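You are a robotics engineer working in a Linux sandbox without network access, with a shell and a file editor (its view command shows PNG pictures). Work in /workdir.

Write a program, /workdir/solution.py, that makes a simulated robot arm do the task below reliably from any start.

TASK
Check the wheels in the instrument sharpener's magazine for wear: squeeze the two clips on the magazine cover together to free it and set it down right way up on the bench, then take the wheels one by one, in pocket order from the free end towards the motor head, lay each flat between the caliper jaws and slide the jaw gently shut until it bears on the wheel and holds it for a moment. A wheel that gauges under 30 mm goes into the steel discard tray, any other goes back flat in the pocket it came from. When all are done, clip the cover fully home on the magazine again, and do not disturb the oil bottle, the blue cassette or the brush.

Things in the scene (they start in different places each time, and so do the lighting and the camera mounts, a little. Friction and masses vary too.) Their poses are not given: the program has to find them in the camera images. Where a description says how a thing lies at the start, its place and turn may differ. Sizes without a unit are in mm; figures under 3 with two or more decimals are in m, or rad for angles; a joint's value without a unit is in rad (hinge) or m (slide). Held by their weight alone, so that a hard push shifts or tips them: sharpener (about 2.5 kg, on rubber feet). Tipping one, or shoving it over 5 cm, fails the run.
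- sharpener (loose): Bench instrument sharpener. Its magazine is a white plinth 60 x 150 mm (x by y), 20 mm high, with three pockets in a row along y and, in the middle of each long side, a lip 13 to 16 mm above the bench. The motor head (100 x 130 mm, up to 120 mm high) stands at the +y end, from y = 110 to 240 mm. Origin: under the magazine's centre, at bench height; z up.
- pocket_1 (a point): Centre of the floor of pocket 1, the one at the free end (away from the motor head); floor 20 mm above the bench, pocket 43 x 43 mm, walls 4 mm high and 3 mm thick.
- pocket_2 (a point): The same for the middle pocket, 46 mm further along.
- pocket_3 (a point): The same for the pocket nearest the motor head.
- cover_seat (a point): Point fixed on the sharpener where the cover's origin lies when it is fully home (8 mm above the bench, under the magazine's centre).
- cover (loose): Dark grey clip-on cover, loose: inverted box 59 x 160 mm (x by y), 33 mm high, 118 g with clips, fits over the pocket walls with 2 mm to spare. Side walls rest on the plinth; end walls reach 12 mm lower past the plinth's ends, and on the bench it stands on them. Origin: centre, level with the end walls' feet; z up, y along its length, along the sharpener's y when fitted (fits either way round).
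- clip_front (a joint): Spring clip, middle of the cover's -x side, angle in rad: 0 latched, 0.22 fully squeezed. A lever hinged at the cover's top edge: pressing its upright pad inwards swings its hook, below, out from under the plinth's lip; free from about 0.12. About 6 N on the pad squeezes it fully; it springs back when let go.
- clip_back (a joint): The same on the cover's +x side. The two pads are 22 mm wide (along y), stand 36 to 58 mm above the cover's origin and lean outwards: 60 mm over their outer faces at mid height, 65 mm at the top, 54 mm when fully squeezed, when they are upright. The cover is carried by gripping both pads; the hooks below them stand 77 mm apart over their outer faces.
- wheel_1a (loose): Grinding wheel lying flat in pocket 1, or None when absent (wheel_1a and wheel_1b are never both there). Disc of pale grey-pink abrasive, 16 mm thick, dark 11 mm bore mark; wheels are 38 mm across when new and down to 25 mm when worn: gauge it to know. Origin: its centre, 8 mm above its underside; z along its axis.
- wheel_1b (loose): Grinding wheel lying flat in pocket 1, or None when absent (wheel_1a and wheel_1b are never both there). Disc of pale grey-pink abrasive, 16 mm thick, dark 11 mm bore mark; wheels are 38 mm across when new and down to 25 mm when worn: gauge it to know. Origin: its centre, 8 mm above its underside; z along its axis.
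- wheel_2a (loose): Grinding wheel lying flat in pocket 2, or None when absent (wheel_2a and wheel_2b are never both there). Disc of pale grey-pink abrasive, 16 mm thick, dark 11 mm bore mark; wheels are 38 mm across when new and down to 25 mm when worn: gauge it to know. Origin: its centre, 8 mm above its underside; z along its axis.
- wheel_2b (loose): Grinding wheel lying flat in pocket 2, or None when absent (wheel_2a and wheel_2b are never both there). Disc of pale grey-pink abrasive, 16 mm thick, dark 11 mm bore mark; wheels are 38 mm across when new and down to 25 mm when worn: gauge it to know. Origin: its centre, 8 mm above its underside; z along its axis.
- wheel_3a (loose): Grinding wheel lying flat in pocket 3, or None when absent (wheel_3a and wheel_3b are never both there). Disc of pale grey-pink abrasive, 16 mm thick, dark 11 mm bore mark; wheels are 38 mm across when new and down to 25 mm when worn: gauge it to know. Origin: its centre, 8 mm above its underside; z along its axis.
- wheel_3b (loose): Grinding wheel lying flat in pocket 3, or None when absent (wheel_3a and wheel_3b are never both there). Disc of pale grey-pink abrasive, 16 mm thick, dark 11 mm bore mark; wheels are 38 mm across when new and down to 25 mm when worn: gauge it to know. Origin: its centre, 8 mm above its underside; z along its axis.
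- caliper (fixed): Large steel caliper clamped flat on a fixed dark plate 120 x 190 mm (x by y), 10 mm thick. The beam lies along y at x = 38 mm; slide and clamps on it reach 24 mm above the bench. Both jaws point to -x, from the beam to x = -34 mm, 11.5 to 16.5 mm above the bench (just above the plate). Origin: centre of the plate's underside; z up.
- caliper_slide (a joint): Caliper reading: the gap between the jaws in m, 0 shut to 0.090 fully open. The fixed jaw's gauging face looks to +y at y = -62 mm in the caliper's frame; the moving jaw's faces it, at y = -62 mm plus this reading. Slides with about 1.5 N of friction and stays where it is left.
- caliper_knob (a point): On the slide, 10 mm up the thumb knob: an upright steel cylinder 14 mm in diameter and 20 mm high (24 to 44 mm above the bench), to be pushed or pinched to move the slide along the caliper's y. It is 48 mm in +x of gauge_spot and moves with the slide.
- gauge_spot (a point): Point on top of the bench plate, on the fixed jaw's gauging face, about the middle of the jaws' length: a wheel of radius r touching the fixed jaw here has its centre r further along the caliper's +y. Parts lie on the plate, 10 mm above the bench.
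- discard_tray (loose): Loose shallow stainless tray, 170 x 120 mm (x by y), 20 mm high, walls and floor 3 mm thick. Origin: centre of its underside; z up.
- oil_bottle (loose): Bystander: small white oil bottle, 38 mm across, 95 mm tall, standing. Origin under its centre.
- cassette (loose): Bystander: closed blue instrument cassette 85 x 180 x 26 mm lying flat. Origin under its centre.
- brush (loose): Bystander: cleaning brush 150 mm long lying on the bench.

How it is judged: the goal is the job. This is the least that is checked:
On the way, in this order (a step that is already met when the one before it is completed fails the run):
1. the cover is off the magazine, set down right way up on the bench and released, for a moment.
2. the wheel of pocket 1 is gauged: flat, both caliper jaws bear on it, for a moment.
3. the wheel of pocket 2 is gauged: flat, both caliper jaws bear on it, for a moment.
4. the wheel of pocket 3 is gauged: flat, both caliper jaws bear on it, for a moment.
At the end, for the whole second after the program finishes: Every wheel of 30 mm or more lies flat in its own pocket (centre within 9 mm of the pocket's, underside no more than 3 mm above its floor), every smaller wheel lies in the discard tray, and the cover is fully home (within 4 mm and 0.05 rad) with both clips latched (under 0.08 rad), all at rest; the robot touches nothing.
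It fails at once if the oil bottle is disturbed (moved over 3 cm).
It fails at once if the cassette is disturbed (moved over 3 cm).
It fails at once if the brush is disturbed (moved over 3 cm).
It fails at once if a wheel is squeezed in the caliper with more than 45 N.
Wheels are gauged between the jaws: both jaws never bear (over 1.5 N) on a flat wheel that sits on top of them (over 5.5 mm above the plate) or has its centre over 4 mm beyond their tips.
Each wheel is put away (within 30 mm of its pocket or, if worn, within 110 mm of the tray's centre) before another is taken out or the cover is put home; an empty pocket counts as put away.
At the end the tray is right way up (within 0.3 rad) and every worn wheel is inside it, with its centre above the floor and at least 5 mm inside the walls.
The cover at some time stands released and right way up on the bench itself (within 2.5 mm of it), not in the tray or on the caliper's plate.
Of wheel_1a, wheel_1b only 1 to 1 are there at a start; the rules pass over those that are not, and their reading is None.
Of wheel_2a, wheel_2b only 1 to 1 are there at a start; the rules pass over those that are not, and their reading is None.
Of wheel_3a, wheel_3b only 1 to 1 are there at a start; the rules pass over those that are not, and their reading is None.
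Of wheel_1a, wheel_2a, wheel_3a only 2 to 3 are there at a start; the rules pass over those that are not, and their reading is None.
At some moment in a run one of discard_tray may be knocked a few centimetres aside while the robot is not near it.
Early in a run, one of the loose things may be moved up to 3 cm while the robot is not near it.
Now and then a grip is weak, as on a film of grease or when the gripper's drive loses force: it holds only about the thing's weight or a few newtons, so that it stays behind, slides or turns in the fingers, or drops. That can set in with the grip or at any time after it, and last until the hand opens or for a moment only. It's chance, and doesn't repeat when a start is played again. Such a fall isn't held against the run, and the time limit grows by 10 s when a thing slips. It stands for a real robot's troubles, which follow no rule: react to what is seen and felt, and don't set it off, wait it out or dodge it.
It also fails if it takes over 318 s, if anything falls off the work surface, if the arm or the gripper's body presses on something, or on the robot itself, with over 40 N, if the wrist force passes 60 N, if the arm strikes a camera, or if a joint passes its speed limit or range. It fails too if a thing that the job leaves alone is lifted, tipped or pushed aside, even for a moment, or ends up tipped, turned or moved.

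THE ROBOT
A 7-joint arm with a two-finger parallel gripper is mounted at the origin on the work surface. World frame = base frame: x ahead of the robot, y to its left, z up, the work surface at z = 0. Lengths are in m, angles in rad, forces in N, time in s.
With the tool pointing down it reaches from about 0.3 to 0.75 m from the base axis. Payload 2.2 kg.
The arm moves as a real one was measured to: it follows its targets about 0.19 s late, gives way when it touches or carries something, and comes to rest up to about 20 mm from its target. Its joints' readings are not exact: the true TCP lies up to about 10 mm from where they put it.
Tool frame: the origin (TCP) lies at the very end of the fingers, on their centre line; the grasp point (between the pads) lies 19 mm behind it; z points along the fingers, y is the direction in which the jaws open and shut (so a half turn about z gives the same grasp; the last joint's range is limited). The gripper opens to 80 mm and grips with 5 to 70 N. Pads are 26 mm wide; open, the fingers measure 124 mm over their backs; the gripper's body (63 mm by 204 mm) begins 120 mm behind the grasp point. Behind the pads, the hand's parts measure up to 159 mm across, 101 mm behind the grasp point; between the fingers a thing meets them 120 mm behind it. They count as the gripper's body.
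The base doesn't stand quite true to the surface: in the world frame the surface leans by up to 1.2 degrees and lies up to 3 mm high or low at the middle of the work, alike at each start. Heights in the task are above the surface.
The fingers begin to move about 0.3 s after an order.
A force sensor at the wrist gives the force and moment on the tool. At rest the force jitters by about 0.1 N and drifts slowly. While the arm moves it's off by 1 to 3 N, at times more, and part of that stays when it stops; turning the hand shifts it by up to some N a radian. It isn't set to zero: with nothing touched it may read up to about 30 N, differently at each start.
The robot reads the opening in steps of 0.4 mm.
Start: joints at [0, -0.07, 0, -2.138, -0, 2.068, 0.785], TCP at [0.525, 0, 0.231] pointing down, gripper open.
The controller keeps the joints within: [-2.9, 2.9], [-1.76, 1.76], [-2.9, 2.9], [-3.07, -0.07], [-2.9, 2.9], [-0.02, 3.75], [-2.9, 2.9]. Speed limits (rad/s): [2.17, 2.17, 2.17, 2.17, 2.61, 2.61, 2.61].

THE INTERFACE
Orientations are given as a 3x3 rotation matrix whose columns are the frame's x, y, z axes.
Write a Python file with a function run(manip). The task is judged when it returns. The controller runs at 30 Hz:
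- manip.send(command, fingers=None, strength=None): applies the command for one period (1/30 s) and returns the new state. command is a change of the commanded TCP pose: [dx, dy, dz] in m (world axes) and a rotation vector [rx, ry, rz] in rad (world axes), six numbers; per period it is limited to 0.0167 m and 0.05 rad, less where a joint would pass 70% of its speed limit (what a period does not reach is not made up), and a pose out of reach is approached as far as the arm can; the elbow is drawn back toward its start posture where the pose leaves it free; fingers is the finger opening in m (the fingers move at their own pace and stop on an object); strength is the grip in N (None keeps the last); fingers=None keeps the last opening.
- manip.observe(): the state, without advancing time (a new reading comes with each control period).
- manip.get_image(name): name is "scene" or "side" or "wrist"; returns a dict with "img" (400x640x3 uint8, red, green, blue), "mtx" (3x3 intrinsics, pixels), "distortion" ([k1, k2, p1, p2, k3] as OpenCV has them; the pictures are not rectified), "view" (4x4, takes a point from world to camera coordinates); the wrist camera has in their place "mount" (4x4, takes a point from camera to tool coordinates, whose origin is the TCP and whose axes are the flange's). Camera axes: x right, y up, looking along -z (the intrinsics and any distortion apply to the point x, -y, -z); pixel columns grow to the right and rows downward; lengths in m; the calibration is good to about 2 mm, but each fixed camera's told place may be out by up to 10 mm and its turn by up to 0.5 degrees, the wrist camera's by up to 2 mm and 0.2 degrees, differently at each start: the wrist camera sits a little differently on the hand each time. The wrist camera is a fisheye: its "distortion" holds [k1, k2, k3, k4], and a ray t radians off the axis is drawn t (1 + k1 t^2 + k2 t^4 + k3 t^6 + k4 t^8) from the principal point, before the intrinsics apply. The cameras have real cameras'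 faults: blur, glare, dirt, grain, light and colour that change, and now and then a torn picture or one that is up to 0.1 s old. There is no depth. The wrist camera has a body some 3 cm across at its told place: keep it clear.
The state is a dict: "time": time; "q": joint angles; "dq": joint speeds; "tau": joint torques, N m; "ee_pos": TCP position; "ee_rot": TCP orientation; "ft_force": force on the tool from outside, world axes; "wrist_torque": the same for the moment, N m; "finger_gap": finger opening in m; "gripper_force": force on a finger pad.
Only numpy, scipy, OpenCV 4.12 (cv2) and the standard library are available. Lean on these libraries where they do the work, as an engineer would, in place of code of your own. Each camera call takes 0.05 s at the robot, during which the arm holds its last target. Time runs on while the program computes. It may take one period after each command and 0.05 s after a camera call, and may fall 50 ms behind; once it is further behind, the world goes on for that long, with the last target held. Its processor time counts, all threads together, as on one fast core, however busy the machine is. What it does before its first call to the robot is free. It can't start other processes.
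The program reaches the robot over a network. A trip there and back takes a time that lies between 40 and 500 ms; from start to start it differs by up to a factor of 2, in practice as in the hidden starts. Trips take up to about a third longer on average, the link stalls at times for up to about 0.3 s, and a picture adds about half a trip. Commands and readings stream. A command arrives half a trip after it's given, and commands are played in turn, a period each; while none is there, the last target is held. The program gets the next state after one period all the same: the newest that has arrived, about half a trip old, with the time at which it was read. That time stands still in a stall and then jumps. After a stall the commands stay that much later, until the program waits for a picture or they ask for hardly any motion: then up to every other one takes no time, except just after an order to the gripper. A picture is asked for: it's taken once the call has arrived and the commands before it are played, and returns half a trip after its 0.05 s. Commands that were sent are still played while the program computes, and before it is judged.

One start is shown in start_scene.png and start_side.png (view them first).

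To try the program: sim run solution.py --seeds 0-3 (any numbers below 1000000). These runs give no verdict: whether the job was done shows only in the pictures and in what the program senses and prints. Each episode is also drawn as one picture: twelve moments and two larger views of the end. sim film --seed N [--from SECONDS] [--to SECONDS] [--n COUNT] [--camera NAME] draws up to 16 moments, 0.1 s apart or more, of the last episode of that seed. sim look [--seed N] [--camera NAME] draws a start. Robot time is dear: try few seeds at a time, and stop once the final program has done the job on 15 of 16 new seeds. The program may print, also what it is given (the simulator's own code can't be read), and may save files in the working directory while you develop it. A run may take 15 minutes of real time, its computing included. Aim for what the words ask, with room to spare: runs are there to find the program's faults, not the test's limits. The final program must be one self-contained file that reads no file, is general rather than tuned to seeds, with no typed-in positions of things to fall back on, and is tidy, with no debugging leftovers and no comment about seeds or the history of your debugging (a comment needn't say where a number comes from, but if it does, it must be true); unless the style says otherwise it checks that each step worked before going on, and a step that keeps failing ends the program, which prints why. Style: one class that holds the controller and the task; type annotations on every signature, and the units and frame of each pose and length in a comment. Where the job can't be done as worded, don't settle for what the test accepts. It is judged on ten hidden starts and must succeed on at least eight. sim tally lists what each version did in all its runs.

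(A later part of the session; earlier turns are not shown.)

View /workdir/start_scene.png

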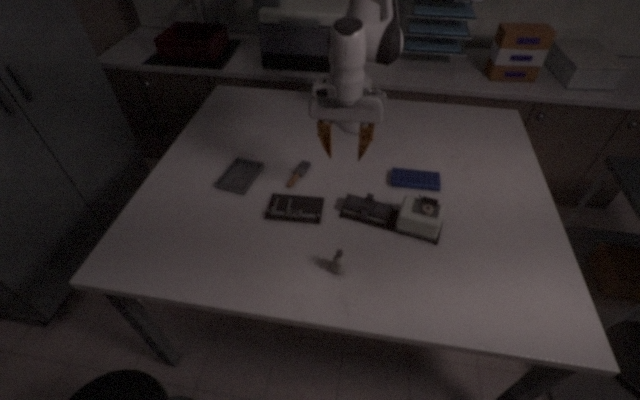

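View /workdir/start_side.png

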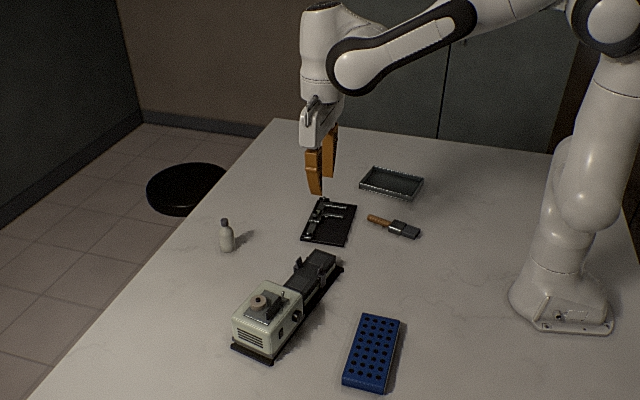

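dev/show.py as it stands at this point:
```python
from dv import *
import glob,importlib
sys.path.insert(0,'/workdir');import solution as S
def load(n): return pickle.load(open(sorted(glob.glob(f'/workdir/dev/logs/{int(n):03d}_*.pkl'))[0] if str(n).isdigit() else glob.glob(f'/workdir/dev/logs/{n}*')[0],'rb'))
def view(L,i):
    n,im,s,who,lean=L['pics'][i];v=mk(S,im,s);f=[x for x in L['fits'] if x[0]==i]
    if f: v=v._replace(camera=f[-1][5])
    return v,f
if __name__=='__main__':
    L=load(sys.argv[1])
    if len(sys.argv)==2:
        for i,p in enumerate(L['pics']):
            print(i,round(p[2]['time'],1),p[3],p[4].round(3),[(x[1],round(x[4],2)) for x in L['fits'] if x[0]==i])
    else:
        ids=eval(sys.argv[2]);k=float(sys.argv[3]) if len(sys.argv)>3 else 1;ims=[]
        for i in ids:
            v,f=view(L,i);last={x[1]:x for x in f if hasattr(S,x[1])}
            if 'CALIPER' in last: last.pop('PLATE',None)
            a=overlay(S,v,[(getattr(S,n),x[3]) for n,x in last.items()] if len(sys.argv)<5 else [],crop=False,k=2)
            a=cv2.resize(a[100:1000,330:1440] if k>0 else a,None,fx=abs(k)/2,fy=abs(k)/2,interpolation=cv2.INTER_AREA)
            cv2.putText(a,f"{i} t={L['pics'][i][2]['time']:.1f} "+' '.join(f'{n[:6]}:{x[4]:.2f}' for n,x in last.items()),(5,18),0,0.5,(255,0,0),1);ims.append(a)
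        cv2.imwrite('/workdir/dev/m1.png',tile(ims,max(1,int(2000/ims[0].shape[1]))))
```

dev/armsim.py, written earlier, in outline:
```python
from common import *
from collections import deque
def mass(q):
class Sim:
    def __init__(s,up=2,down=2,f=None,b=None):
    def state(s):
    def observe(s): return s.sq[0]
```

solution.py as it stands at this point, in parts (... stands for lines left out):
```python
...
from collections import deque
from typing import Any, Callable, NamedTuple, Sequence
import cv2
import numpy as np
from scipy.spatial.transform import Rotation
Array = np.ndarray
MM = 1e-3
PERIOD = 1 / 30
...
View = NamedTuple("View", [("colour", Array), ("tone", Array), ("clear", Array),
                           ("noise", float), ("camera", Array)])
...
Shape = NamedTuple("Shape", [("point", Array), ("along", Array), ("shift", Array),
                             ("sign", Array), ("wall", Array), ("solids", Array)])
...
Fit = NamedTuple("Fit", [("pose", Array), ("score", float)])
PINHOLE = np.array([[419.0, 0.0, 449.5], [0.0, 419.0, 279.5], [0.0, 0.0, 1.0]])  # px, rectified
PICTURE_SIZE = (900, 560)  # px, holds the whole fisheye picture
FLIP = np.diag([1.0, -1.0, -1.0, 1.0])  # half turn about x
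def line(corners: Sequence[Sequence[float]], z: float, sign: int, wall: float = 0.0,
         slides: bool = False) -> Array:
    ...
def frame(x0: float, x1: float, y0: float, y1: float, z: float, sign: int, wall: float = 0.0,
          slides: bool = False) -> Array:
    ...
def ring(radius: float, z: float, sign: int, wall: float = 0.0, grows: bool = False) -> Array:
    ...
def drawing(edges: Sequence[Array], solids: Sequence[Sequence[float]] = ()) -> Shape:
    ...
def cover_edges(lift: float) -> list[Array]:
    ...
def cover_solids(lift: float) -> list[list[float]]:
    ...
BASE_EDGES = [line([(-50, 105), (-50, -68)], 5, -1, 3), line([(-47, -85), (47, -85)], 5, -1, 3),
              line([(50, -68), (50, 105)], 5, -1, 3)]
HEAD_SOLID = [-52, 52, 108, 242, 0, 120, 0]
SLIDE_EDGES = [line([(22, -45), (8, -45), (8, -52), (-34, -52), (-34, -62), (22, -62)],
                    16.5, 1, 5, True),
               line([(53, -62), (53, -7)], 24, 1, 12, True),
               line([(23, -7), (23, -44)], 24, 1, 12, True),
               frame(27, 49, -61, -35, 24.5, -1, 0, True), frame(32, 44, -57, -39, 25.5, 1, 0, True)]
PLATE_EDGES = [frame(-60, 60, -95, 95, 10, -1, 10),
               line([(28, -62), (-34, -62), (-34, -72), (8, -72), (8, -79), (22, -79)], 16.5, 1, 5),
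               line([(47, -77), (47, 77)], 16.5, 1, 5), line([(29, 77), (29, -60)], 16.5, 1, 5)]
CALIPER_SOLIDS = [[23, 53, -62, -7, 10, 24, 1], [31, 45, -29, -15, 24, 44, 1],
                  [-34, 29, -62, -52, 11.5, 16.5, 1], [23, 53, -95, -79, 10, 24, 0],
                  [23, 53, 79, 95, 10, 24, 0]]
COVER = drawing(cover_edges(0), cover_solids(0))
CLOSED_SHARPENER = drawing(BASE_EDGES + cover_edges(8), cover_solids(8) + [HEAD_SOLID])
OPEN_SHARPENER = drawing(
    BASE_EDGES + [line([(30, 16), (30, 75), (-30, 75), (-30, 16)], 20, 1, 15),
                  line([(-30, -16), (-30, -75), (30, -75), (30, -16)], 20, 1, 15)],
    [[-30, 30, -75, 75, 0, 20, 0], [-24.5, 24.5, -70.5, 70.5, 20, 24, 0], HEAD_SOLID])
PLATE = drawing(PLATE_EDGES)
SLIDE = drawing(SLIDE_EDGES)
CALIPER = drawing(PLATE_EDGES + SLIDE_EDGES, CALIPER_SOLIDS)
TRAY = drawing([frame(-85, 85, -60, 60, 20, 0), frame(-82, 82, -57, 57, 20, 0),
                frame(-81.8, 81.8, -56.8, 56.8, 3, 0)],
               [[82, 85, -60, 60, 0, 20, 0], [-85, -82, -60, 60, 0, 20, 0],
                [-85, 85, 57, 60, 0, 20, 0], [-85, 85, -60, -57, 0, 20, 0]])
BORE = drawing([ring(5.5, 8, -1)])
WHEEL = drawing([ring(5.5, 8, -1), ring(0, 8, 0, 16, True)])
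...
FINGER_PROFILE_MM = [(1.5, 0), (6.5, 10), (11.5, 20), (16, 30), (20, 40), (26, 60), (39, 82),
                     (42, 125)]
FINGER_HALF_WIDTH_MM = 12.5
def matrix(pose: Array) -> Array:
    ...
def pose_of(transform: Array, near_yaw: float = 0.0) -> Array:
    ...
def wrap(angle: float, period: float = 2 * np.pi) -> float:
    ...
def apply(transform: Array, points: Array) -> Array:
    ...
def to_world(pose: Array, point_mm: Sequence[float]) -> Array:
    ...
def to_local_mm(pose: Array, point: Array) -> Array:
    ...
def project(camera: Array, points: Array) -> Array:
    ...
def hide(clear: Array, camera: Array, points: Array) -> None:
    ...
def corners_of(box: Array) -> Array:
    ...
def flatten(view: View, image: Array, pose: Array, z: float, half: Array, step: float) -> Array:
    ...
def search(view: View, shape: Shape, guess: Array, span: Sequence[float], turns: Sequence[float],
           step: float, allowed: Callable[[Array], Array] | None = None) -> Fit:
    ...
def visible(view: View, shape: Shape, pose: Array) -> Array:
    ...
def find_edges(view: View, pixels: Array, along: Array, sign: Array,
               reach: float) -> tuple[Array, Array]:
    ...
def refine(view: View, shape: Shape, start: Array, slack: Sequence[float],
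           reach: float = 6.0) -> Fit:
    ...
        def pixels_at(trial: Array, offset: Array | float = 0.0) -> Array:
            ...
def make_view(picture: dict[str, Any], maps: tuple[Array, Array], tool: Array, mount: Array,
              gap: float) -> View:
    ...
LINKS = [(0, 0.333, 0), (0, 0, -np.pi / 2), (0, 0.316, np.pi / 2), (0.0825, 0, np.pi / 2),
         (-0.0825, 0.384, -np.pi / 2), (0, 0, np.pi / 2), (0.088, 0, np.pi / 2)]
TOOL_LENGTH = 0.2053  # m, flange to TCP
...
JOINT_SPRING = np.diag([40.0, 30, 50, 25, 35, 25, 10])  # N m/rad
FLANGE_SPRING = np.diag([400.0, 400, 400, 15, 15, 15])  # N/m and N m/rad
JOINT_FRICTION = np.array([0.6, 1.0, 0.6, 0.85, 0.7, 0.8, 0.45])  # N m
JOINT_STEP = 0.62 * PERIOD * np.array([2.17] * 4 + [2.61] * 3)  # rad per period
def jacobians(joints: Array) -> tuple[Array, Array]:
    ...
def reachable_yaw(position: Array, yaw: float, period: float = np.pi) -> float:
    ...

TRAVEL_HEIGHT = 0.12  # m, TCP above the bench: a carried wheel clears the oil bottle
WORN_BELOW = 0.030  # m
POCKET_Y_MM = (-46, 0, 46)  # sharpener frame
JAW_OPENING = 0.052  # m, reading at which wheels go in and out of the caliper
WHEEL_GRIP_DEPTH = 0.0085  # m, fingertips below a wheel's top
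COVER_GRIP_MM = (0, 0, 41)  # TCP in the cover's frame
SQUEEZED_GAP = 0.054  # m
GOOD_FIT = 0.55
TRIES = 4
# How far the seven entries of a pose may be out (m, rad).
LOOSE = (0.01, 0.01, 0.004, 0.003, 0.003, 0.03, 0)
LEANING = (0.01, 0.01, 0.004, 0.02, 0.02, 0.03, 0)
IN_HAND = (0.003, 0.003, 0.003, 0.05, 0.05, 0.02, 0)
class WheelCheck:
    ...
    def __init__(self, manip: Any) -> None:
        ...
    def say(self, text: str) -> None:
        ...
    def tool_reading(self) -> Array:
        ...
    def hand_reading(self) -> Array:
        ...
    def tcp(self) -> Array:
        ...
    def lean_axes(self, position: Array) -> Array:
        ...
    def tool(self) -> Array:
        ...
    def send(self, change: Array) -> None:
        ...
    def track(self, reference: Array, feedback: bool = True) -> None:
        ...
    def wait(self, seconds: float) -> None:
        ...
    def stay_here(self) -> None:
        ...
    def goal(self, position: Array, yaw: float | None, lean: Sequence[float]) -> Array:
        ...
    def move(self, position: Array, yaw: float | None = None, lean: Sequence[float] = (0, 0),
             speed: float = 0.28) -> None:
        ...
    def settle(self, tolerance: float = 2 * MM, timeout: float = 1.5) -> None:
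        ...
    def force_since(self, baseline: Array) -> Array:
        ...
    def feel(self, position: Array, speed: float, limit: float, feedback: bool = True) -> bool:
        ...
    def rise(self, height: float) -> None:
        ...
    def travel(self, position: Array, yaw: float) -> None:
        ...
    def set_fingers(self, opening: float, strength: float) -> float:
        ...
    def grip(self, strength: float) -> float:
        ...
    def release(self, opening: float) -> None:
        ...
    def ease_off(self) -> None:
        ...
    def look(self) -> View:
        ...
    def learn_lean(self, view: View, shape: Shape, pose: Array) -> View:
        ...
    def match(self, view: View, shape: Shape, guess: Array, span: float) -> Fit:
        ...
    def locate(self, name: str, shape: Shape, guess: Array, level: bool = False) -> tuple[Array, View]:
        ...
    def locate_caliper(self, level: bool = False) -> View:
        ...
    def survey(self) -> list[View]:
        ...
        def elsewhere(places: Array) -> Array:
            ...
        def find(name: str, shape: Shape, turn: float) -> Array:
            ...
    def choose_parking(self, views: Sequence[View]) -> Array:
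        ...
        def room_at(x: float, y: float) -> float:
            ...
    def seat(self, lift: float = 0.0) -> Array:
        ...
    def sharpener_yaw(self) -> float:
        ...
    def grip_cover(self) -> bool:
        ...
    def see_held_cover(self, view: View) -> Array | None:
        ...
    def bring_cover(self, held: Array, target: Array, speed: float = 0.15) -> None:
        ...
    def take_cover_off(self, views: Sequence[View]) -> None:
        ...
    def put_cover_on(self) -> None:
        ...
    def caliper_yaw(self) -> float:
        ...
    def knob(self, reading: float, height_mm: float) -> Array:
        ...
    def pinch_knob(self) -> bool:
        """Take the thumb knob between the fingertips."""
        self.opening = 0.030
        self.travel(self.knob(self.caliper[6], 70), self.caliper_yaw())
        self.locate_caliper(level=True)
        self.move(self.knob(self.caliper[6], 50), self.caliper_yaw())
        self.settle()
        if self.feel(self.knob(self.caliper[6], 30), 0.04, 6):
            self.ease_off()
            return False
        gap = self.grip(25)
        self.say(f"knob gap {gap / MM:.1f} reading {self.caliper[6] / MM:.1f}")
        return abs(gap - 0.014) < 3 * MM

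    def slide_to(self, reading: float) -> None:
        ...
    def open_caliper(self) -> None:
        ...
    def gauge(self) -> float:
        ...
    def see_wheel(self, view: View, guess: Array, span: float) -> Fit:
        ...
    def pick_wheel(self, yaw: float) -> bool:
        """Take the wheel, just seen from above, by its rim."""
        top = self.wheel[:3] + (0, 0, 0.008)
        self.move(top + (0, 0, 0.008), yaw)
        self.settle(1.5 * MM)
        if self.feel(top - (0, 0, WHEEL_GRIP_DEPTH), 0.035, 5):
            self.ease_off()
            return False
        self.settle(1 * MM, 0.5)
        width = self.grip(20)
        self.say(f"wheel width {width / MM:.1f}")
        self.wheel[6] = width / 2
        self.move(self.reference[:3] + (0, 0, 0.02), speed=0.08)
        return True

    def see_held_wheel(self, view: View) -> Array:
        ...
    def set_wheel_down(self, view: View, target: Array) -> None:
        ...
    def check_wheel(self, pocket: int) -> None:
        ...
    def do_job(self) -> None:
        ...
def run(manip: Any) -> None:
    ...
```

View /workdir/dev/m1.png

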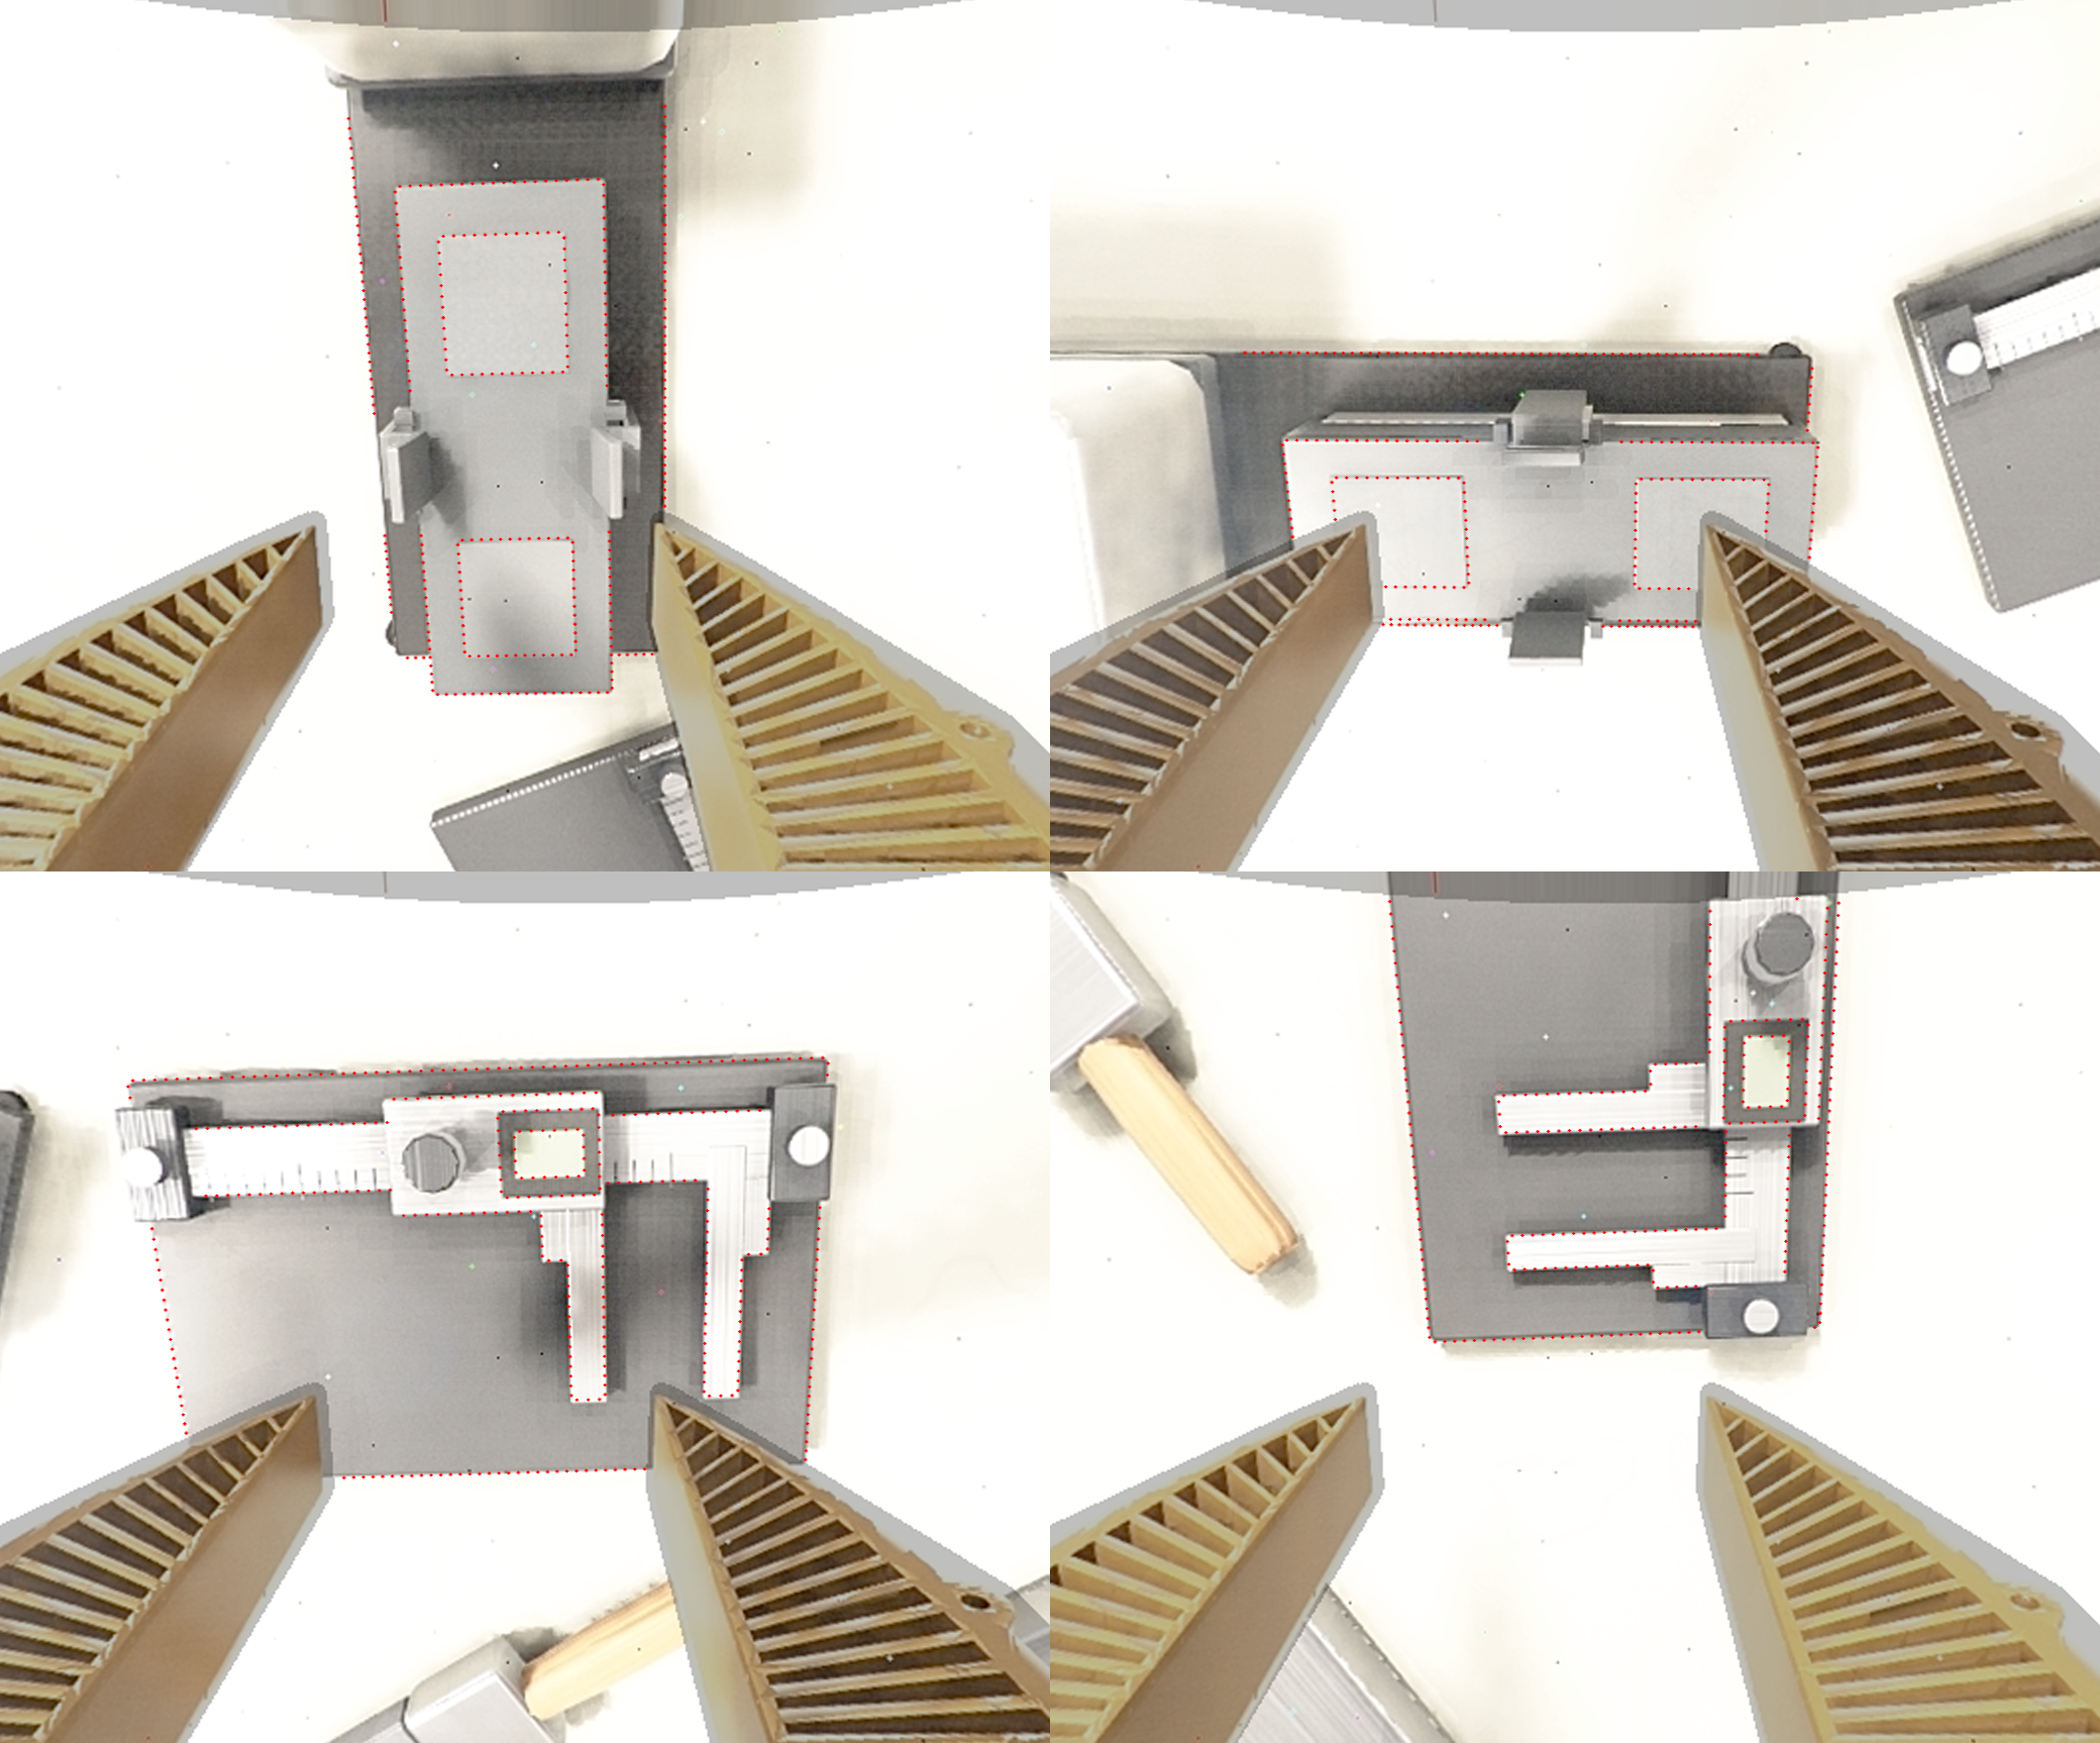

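```bash
cd /workdir/dev; cat > fric.py <<'E'
from show import *
from armsim import *
def analyse(n,plot=False):
    L=load(n);st=L['steps'];q=np.array([s[0]['q'] for s in st]);dq=np.array([s[0]['dq'] for s in st]);t=np.array([s[0]['time'] for s in st])
    q0=np.array([0,-0.07,0,-2.138,0,2.068,0.785]);qt=q[0].copy();Q=[]
    for s,ref,cmd,b,f in st:
        Tc=S.matrix(cmd)@S.FLIP
        for it in range(2):
            T,J=fk(qt);Ji=np.linalg.pinv(J)
            qt=qt+Ji@np.r_[Tc[:3,3]-T[:3,3],Rot.from_matrix(Tc[:3,:3]@T[:3,:3].T).as_rotvec()]+(it==0)*0.02*(np.eye(7)-Ji@J)@(np.array([0,1,1,1,1,1,0])*(q0-qt))
        Q.append(qt.copy())
    Q=np.array(Q);best=None
    JJ=[fk(x,0.107)[1] for x in q]
    for d in range(2,10):
        T=np.array([(Kq+J.T@Kx@J)@(Q[max(i-d,0)]-q[i])-(Dq+J.T@Dx@J)@dq[i] for i,J in enumerate(JJ)])
        m=abs(dq[:,6])>0.3;c=np.std(T[m,6]*np.sign(dq[m,6]))
        if best is None or c<best[0]: best=(c,d,T)
    c,d,T=best;f=[];b=[]
    for j in range(7):
        p=np.median(T[(dq[:,j]>0.008)&(dq[:,j]<0.08),j]);m=np.median(T[(dq[:,j]<-0.008)&(dq[:,j]>-0.08),j]);f.append((p-m)/2);b.append((p+m)/2)
    print(n,'delay',d,'f',np.round(f,2),'b',np.round(b,2))
    if plot:
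        img=np.full((7*200,1900,3),255,np.uint8)
        for j in range(7):
            cv2.line(img,(0,j*200+100),(1900,j*200+100),(200,200,200));sc=40 if j<4 else 90
            for k in range(min(len(q),1900)):
                c=(0,0,255) if dq[k,j]>0.008 else (255,0,0) if dq[k,j]<-0.008 else (0,0,0)
                cv2.circle(img,(int(k*1900/min(len(q),1900)),int(j*200+100-T[k,j]*sc)),1,c,-1)
        cv2.imwrite('m2.png',img)
if __name__=='__main__':
    for n in sys.argv[1:]: analyse(n,True)
E
python3 fric.py 0; python3 show.py 0 "range(0,9)" 1.15
```

View /workdir/dev/m1.png

View /workdir/dev/m2.png

```text
0 delay 5 f [0.74 0.87 0.62 0.95 0.52 0.9  0.41] b [-0.07 -1.33  0.11  0.54 -0.01 -0.06  0.12]
```

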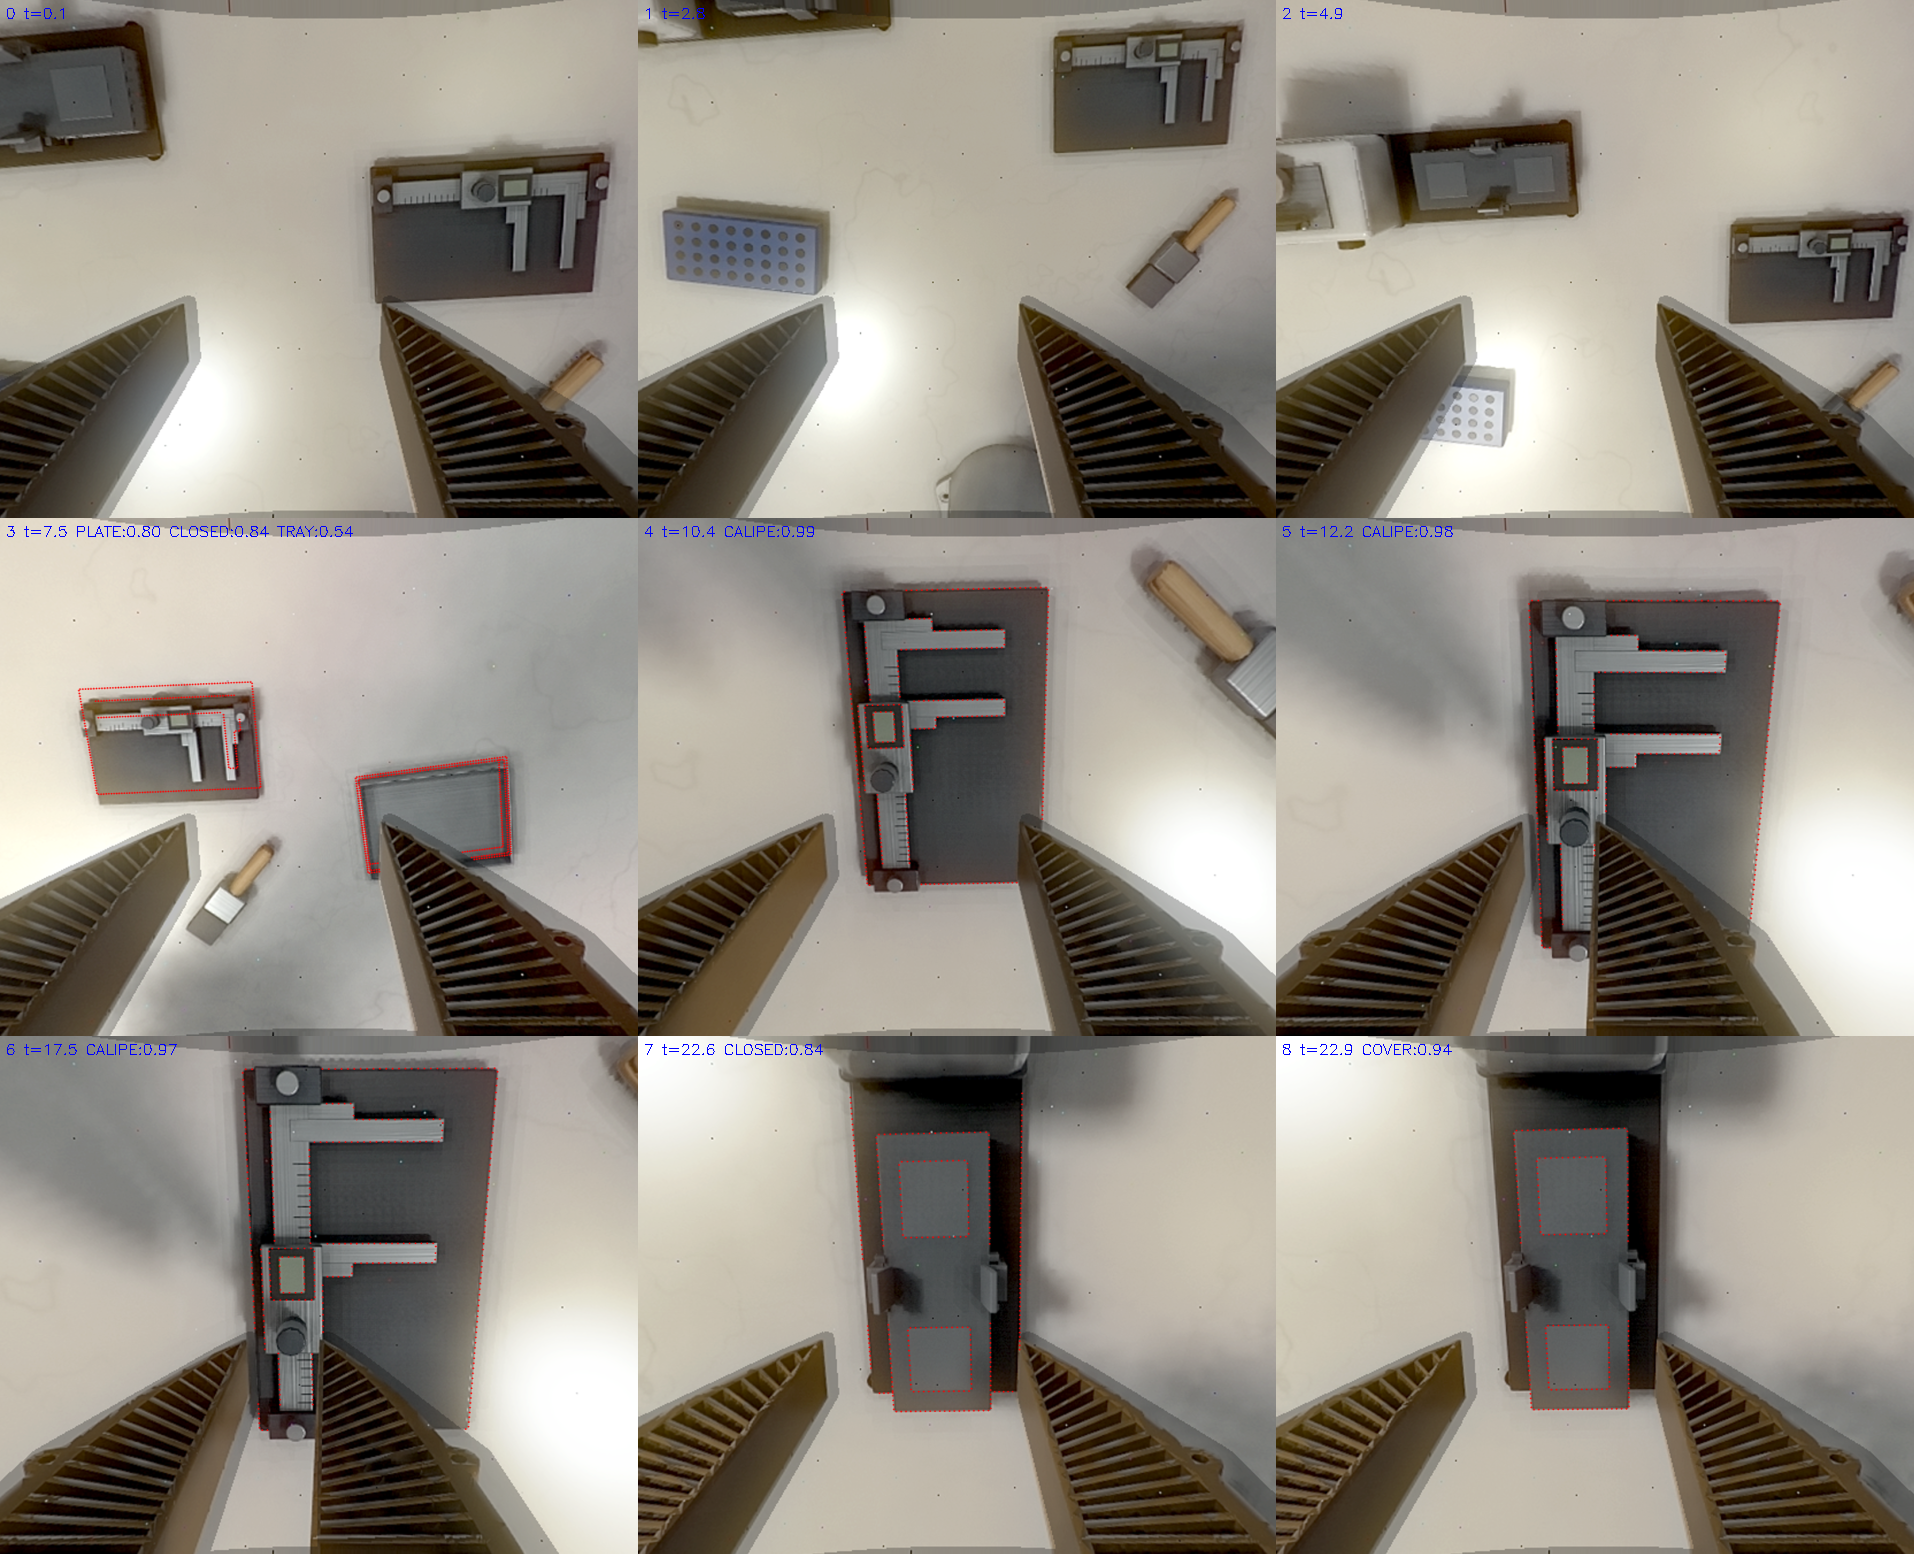

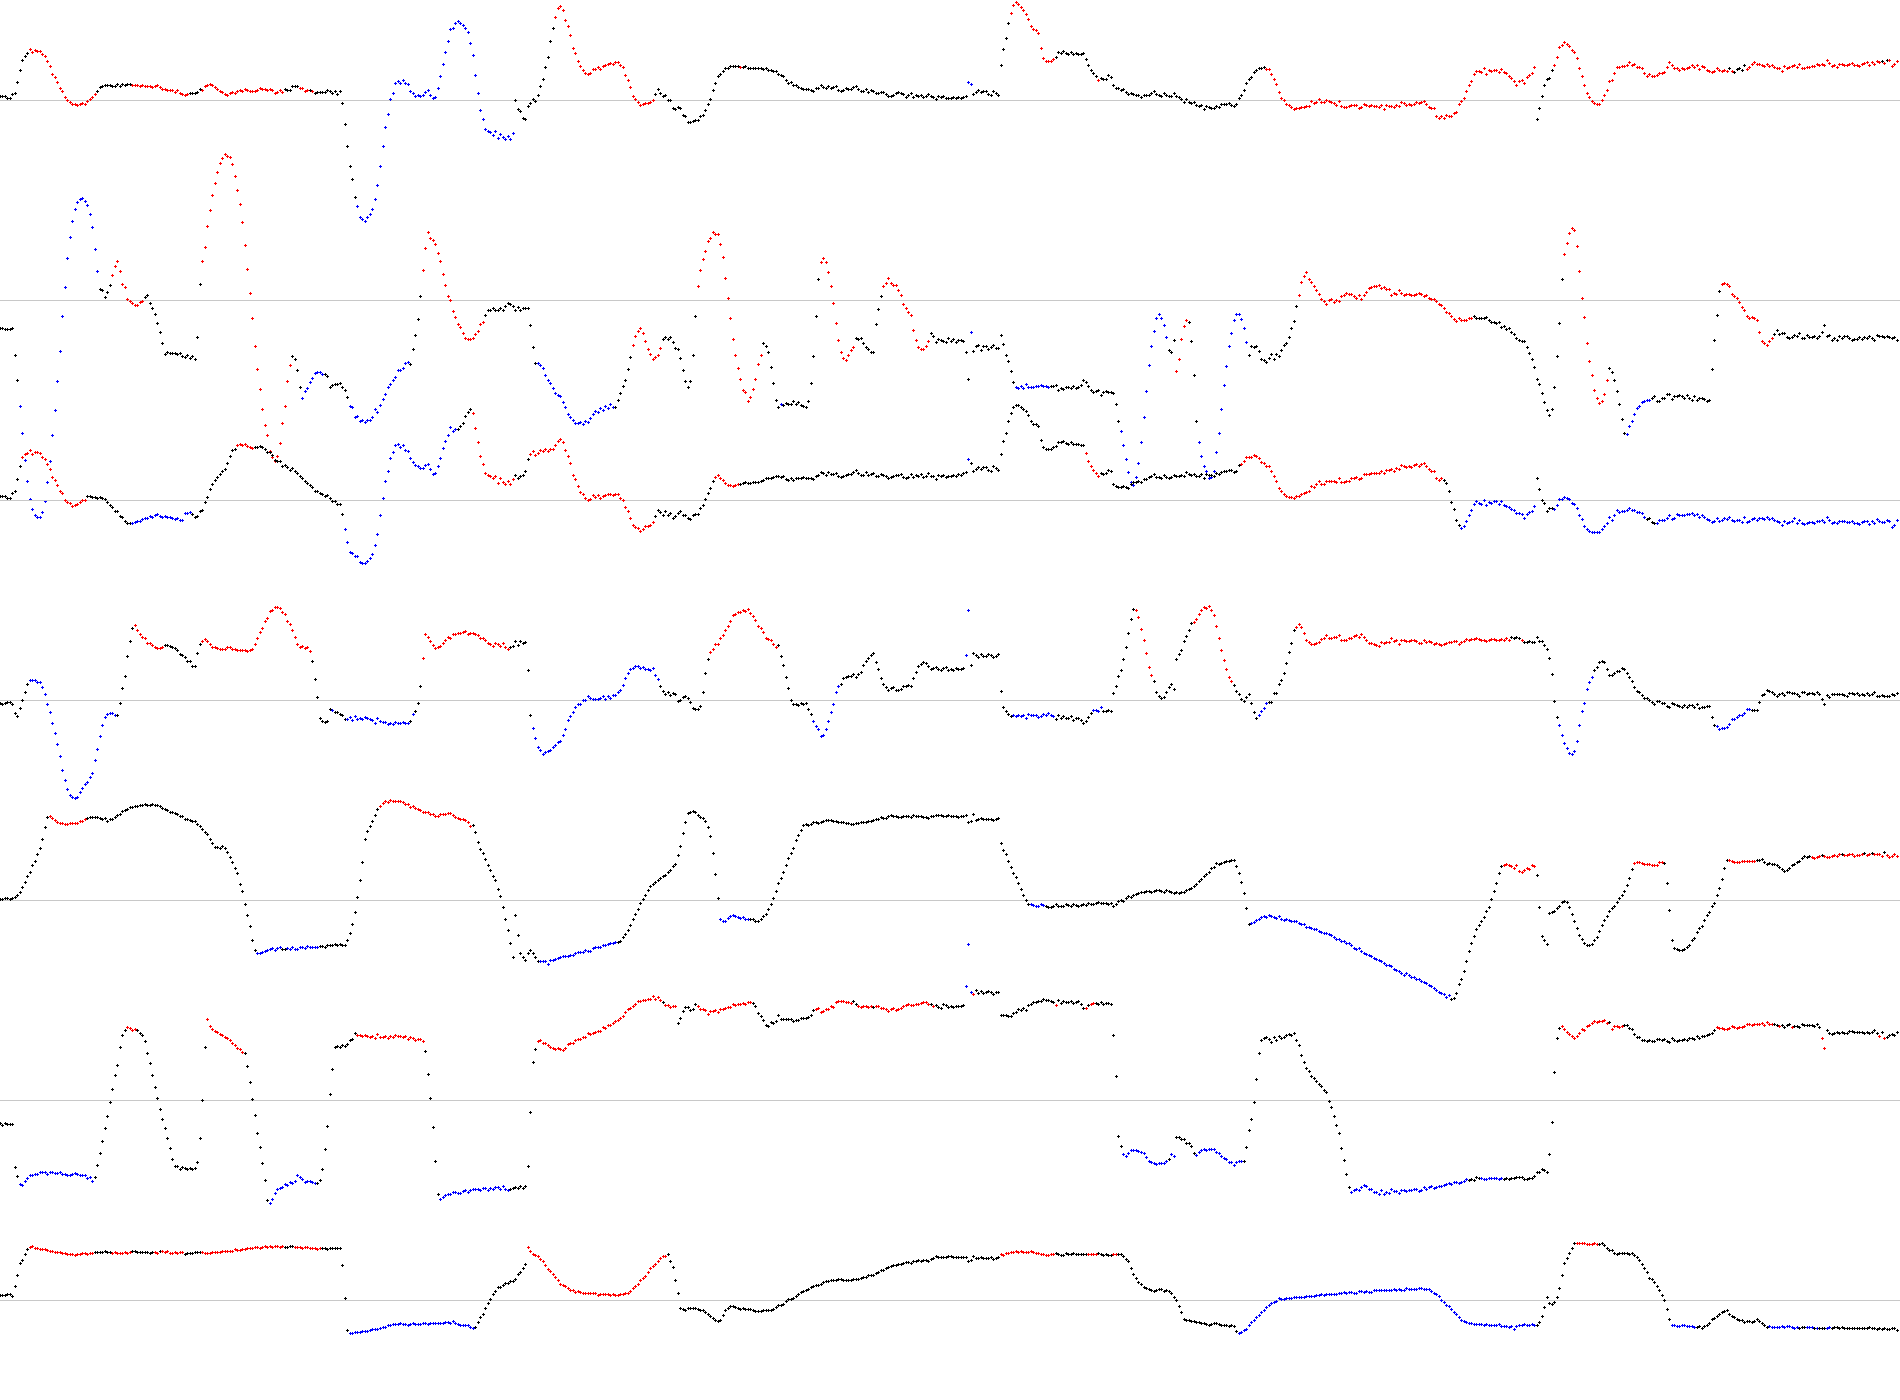

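```bash
cd /workdir; sed -i 's/SQUEEZED_GAP = 0.054/SQUEEZED_GAP = 0.0515/; s/abs(gap - 0.014) < 3 \* MM/abs(gap - 0.0115) < 3 * MM/; s/self.wheel\[6\] = width \/ 2/self.wheel[6] = (width + 0.0025) \/ 2/' solution.py; cat solution.py dev/tail.py > dev/try.py; time sim run dev/try.py --seeds 1; cd dev; python3 show.py 1
```

```text
seed 1: ran (50.48 s, 0.87 s of it while the program computed)
  peaks (forces smoothed over 0.04 s; joint_speed as a share of its limit): {'wrist_N': 8.98, 'joint_speed': 0.57}
  printed:
       7.5 s  caliper at [ 0.52 -0.16] m, turned 0.05 rad (0.80)
       7.5 s  sharpener at [0.632 0.202] m, turned 0.06 rad (0.76)
       7.5 s  tray at [ 0.433 -0.459] m, turned -1.43 rad (0.63)
      14.8 s  knob gap 10.8 reading 30.1
      17.5 s  opened to 48.5
      22.2 s  parking at [-170. -120.    0.] merit 52
      27.1 s  cover gap 51.1
      29.4 s  held cover [  0.2   2.2 -40.5] [-0.01  -0.018  0.01 ] 0.84
      34.0 s  touch True [0.474 0.081 0.04 ]
      39.1 s  wheel [ -0.033 -44.796  28.003] 0.88
      42.3 s  wheel width 22.8
      48.9 s  stopped: cannot read the caliper
    log dev/logs/001_32ab.pkl
seed 1 drawn, picture: /workdir/pics/film_4_1.png
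1 run
0 0.1 _init<run<run<main [0. 0.] []
1 2.8 survey<do_job<run<run [0. 0.] []
2 4.9 survey<do_job<run<run [0. 0.] []
3 7.5 survey<do_job<run<run [0. 0.] [('PLATE', 0.8), ('CLOSED_SHARPENER', 0.84), ('TRAY', 0.54)]
4 10.4 locate<locate_caliper<open_caliper<do_job [0. 0.] [('PLATE', 0.84), ('PLATE', 0.84), ('PLATE', 0.84), ('CALIPER', 0.99)]
5 12.2 locate<locate_caliper<pinch_knob<open_caliper [-0.015  0.004] [('PLATE', 0.86), ('PLATE', 0.86), ('PLATE', 0.86), ('CALIPER', 0.98)]
6 17.5 locate<locate_caliper<open_caliper<do_job [-0.015  0.005] [('PLATE', 0.78), ('CALIPER', 0.98)]
7 22.2 locate<take_cover_off<do_job<run [-0.015  0.005] [('CLOSED_SHARPENER', 0.9), ('CLOSED_SHARPENER', 0.95), ('CLOSED_SHARPENER', 0.93)]
8 22.5 locate<take_cover_off<do_job<run [-0.016  0.002] [('COVER', 0.9)]
9 29.4 take_cover_off<do_job<run<run [-0.016  0.002] [('COVER', 0.84)]
10 36.5 locate<take_cover_off<do_job<run [-0.016  0.002] [('COVER', 0.98)]
11 39.1 locate<check_wheel<do_job<run [-0.016  0.002] [('OPEN_SHARPENER', 0.97), ('BORE', 0.88)]
12 48.4 locate<locate_caliper<check_wheel<do_job [-0.016  0.002] [('PLATE', 0.88), ('CALIPER', 0.94)]
13 48.5 locate<locate_caliper<check_wheel<do_job [-0.016  0.002] [('PLATE', 0.91), ('CALIPER', 0.95)]
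14 48.7 locate<locate_caliper<check_wheel<do_job [-0.016  0.002] [('PLATE', 0.89), ('CALIPER', 0.94)]
15 48.9 locate<locate_caliper<check_wheel<do_job [-0.016  0.002] [('PLATE', 0.89), ('CALIPER', 0.94)]

real	0m47.969s
user	0m0.023s
sys	0m0.014s
```

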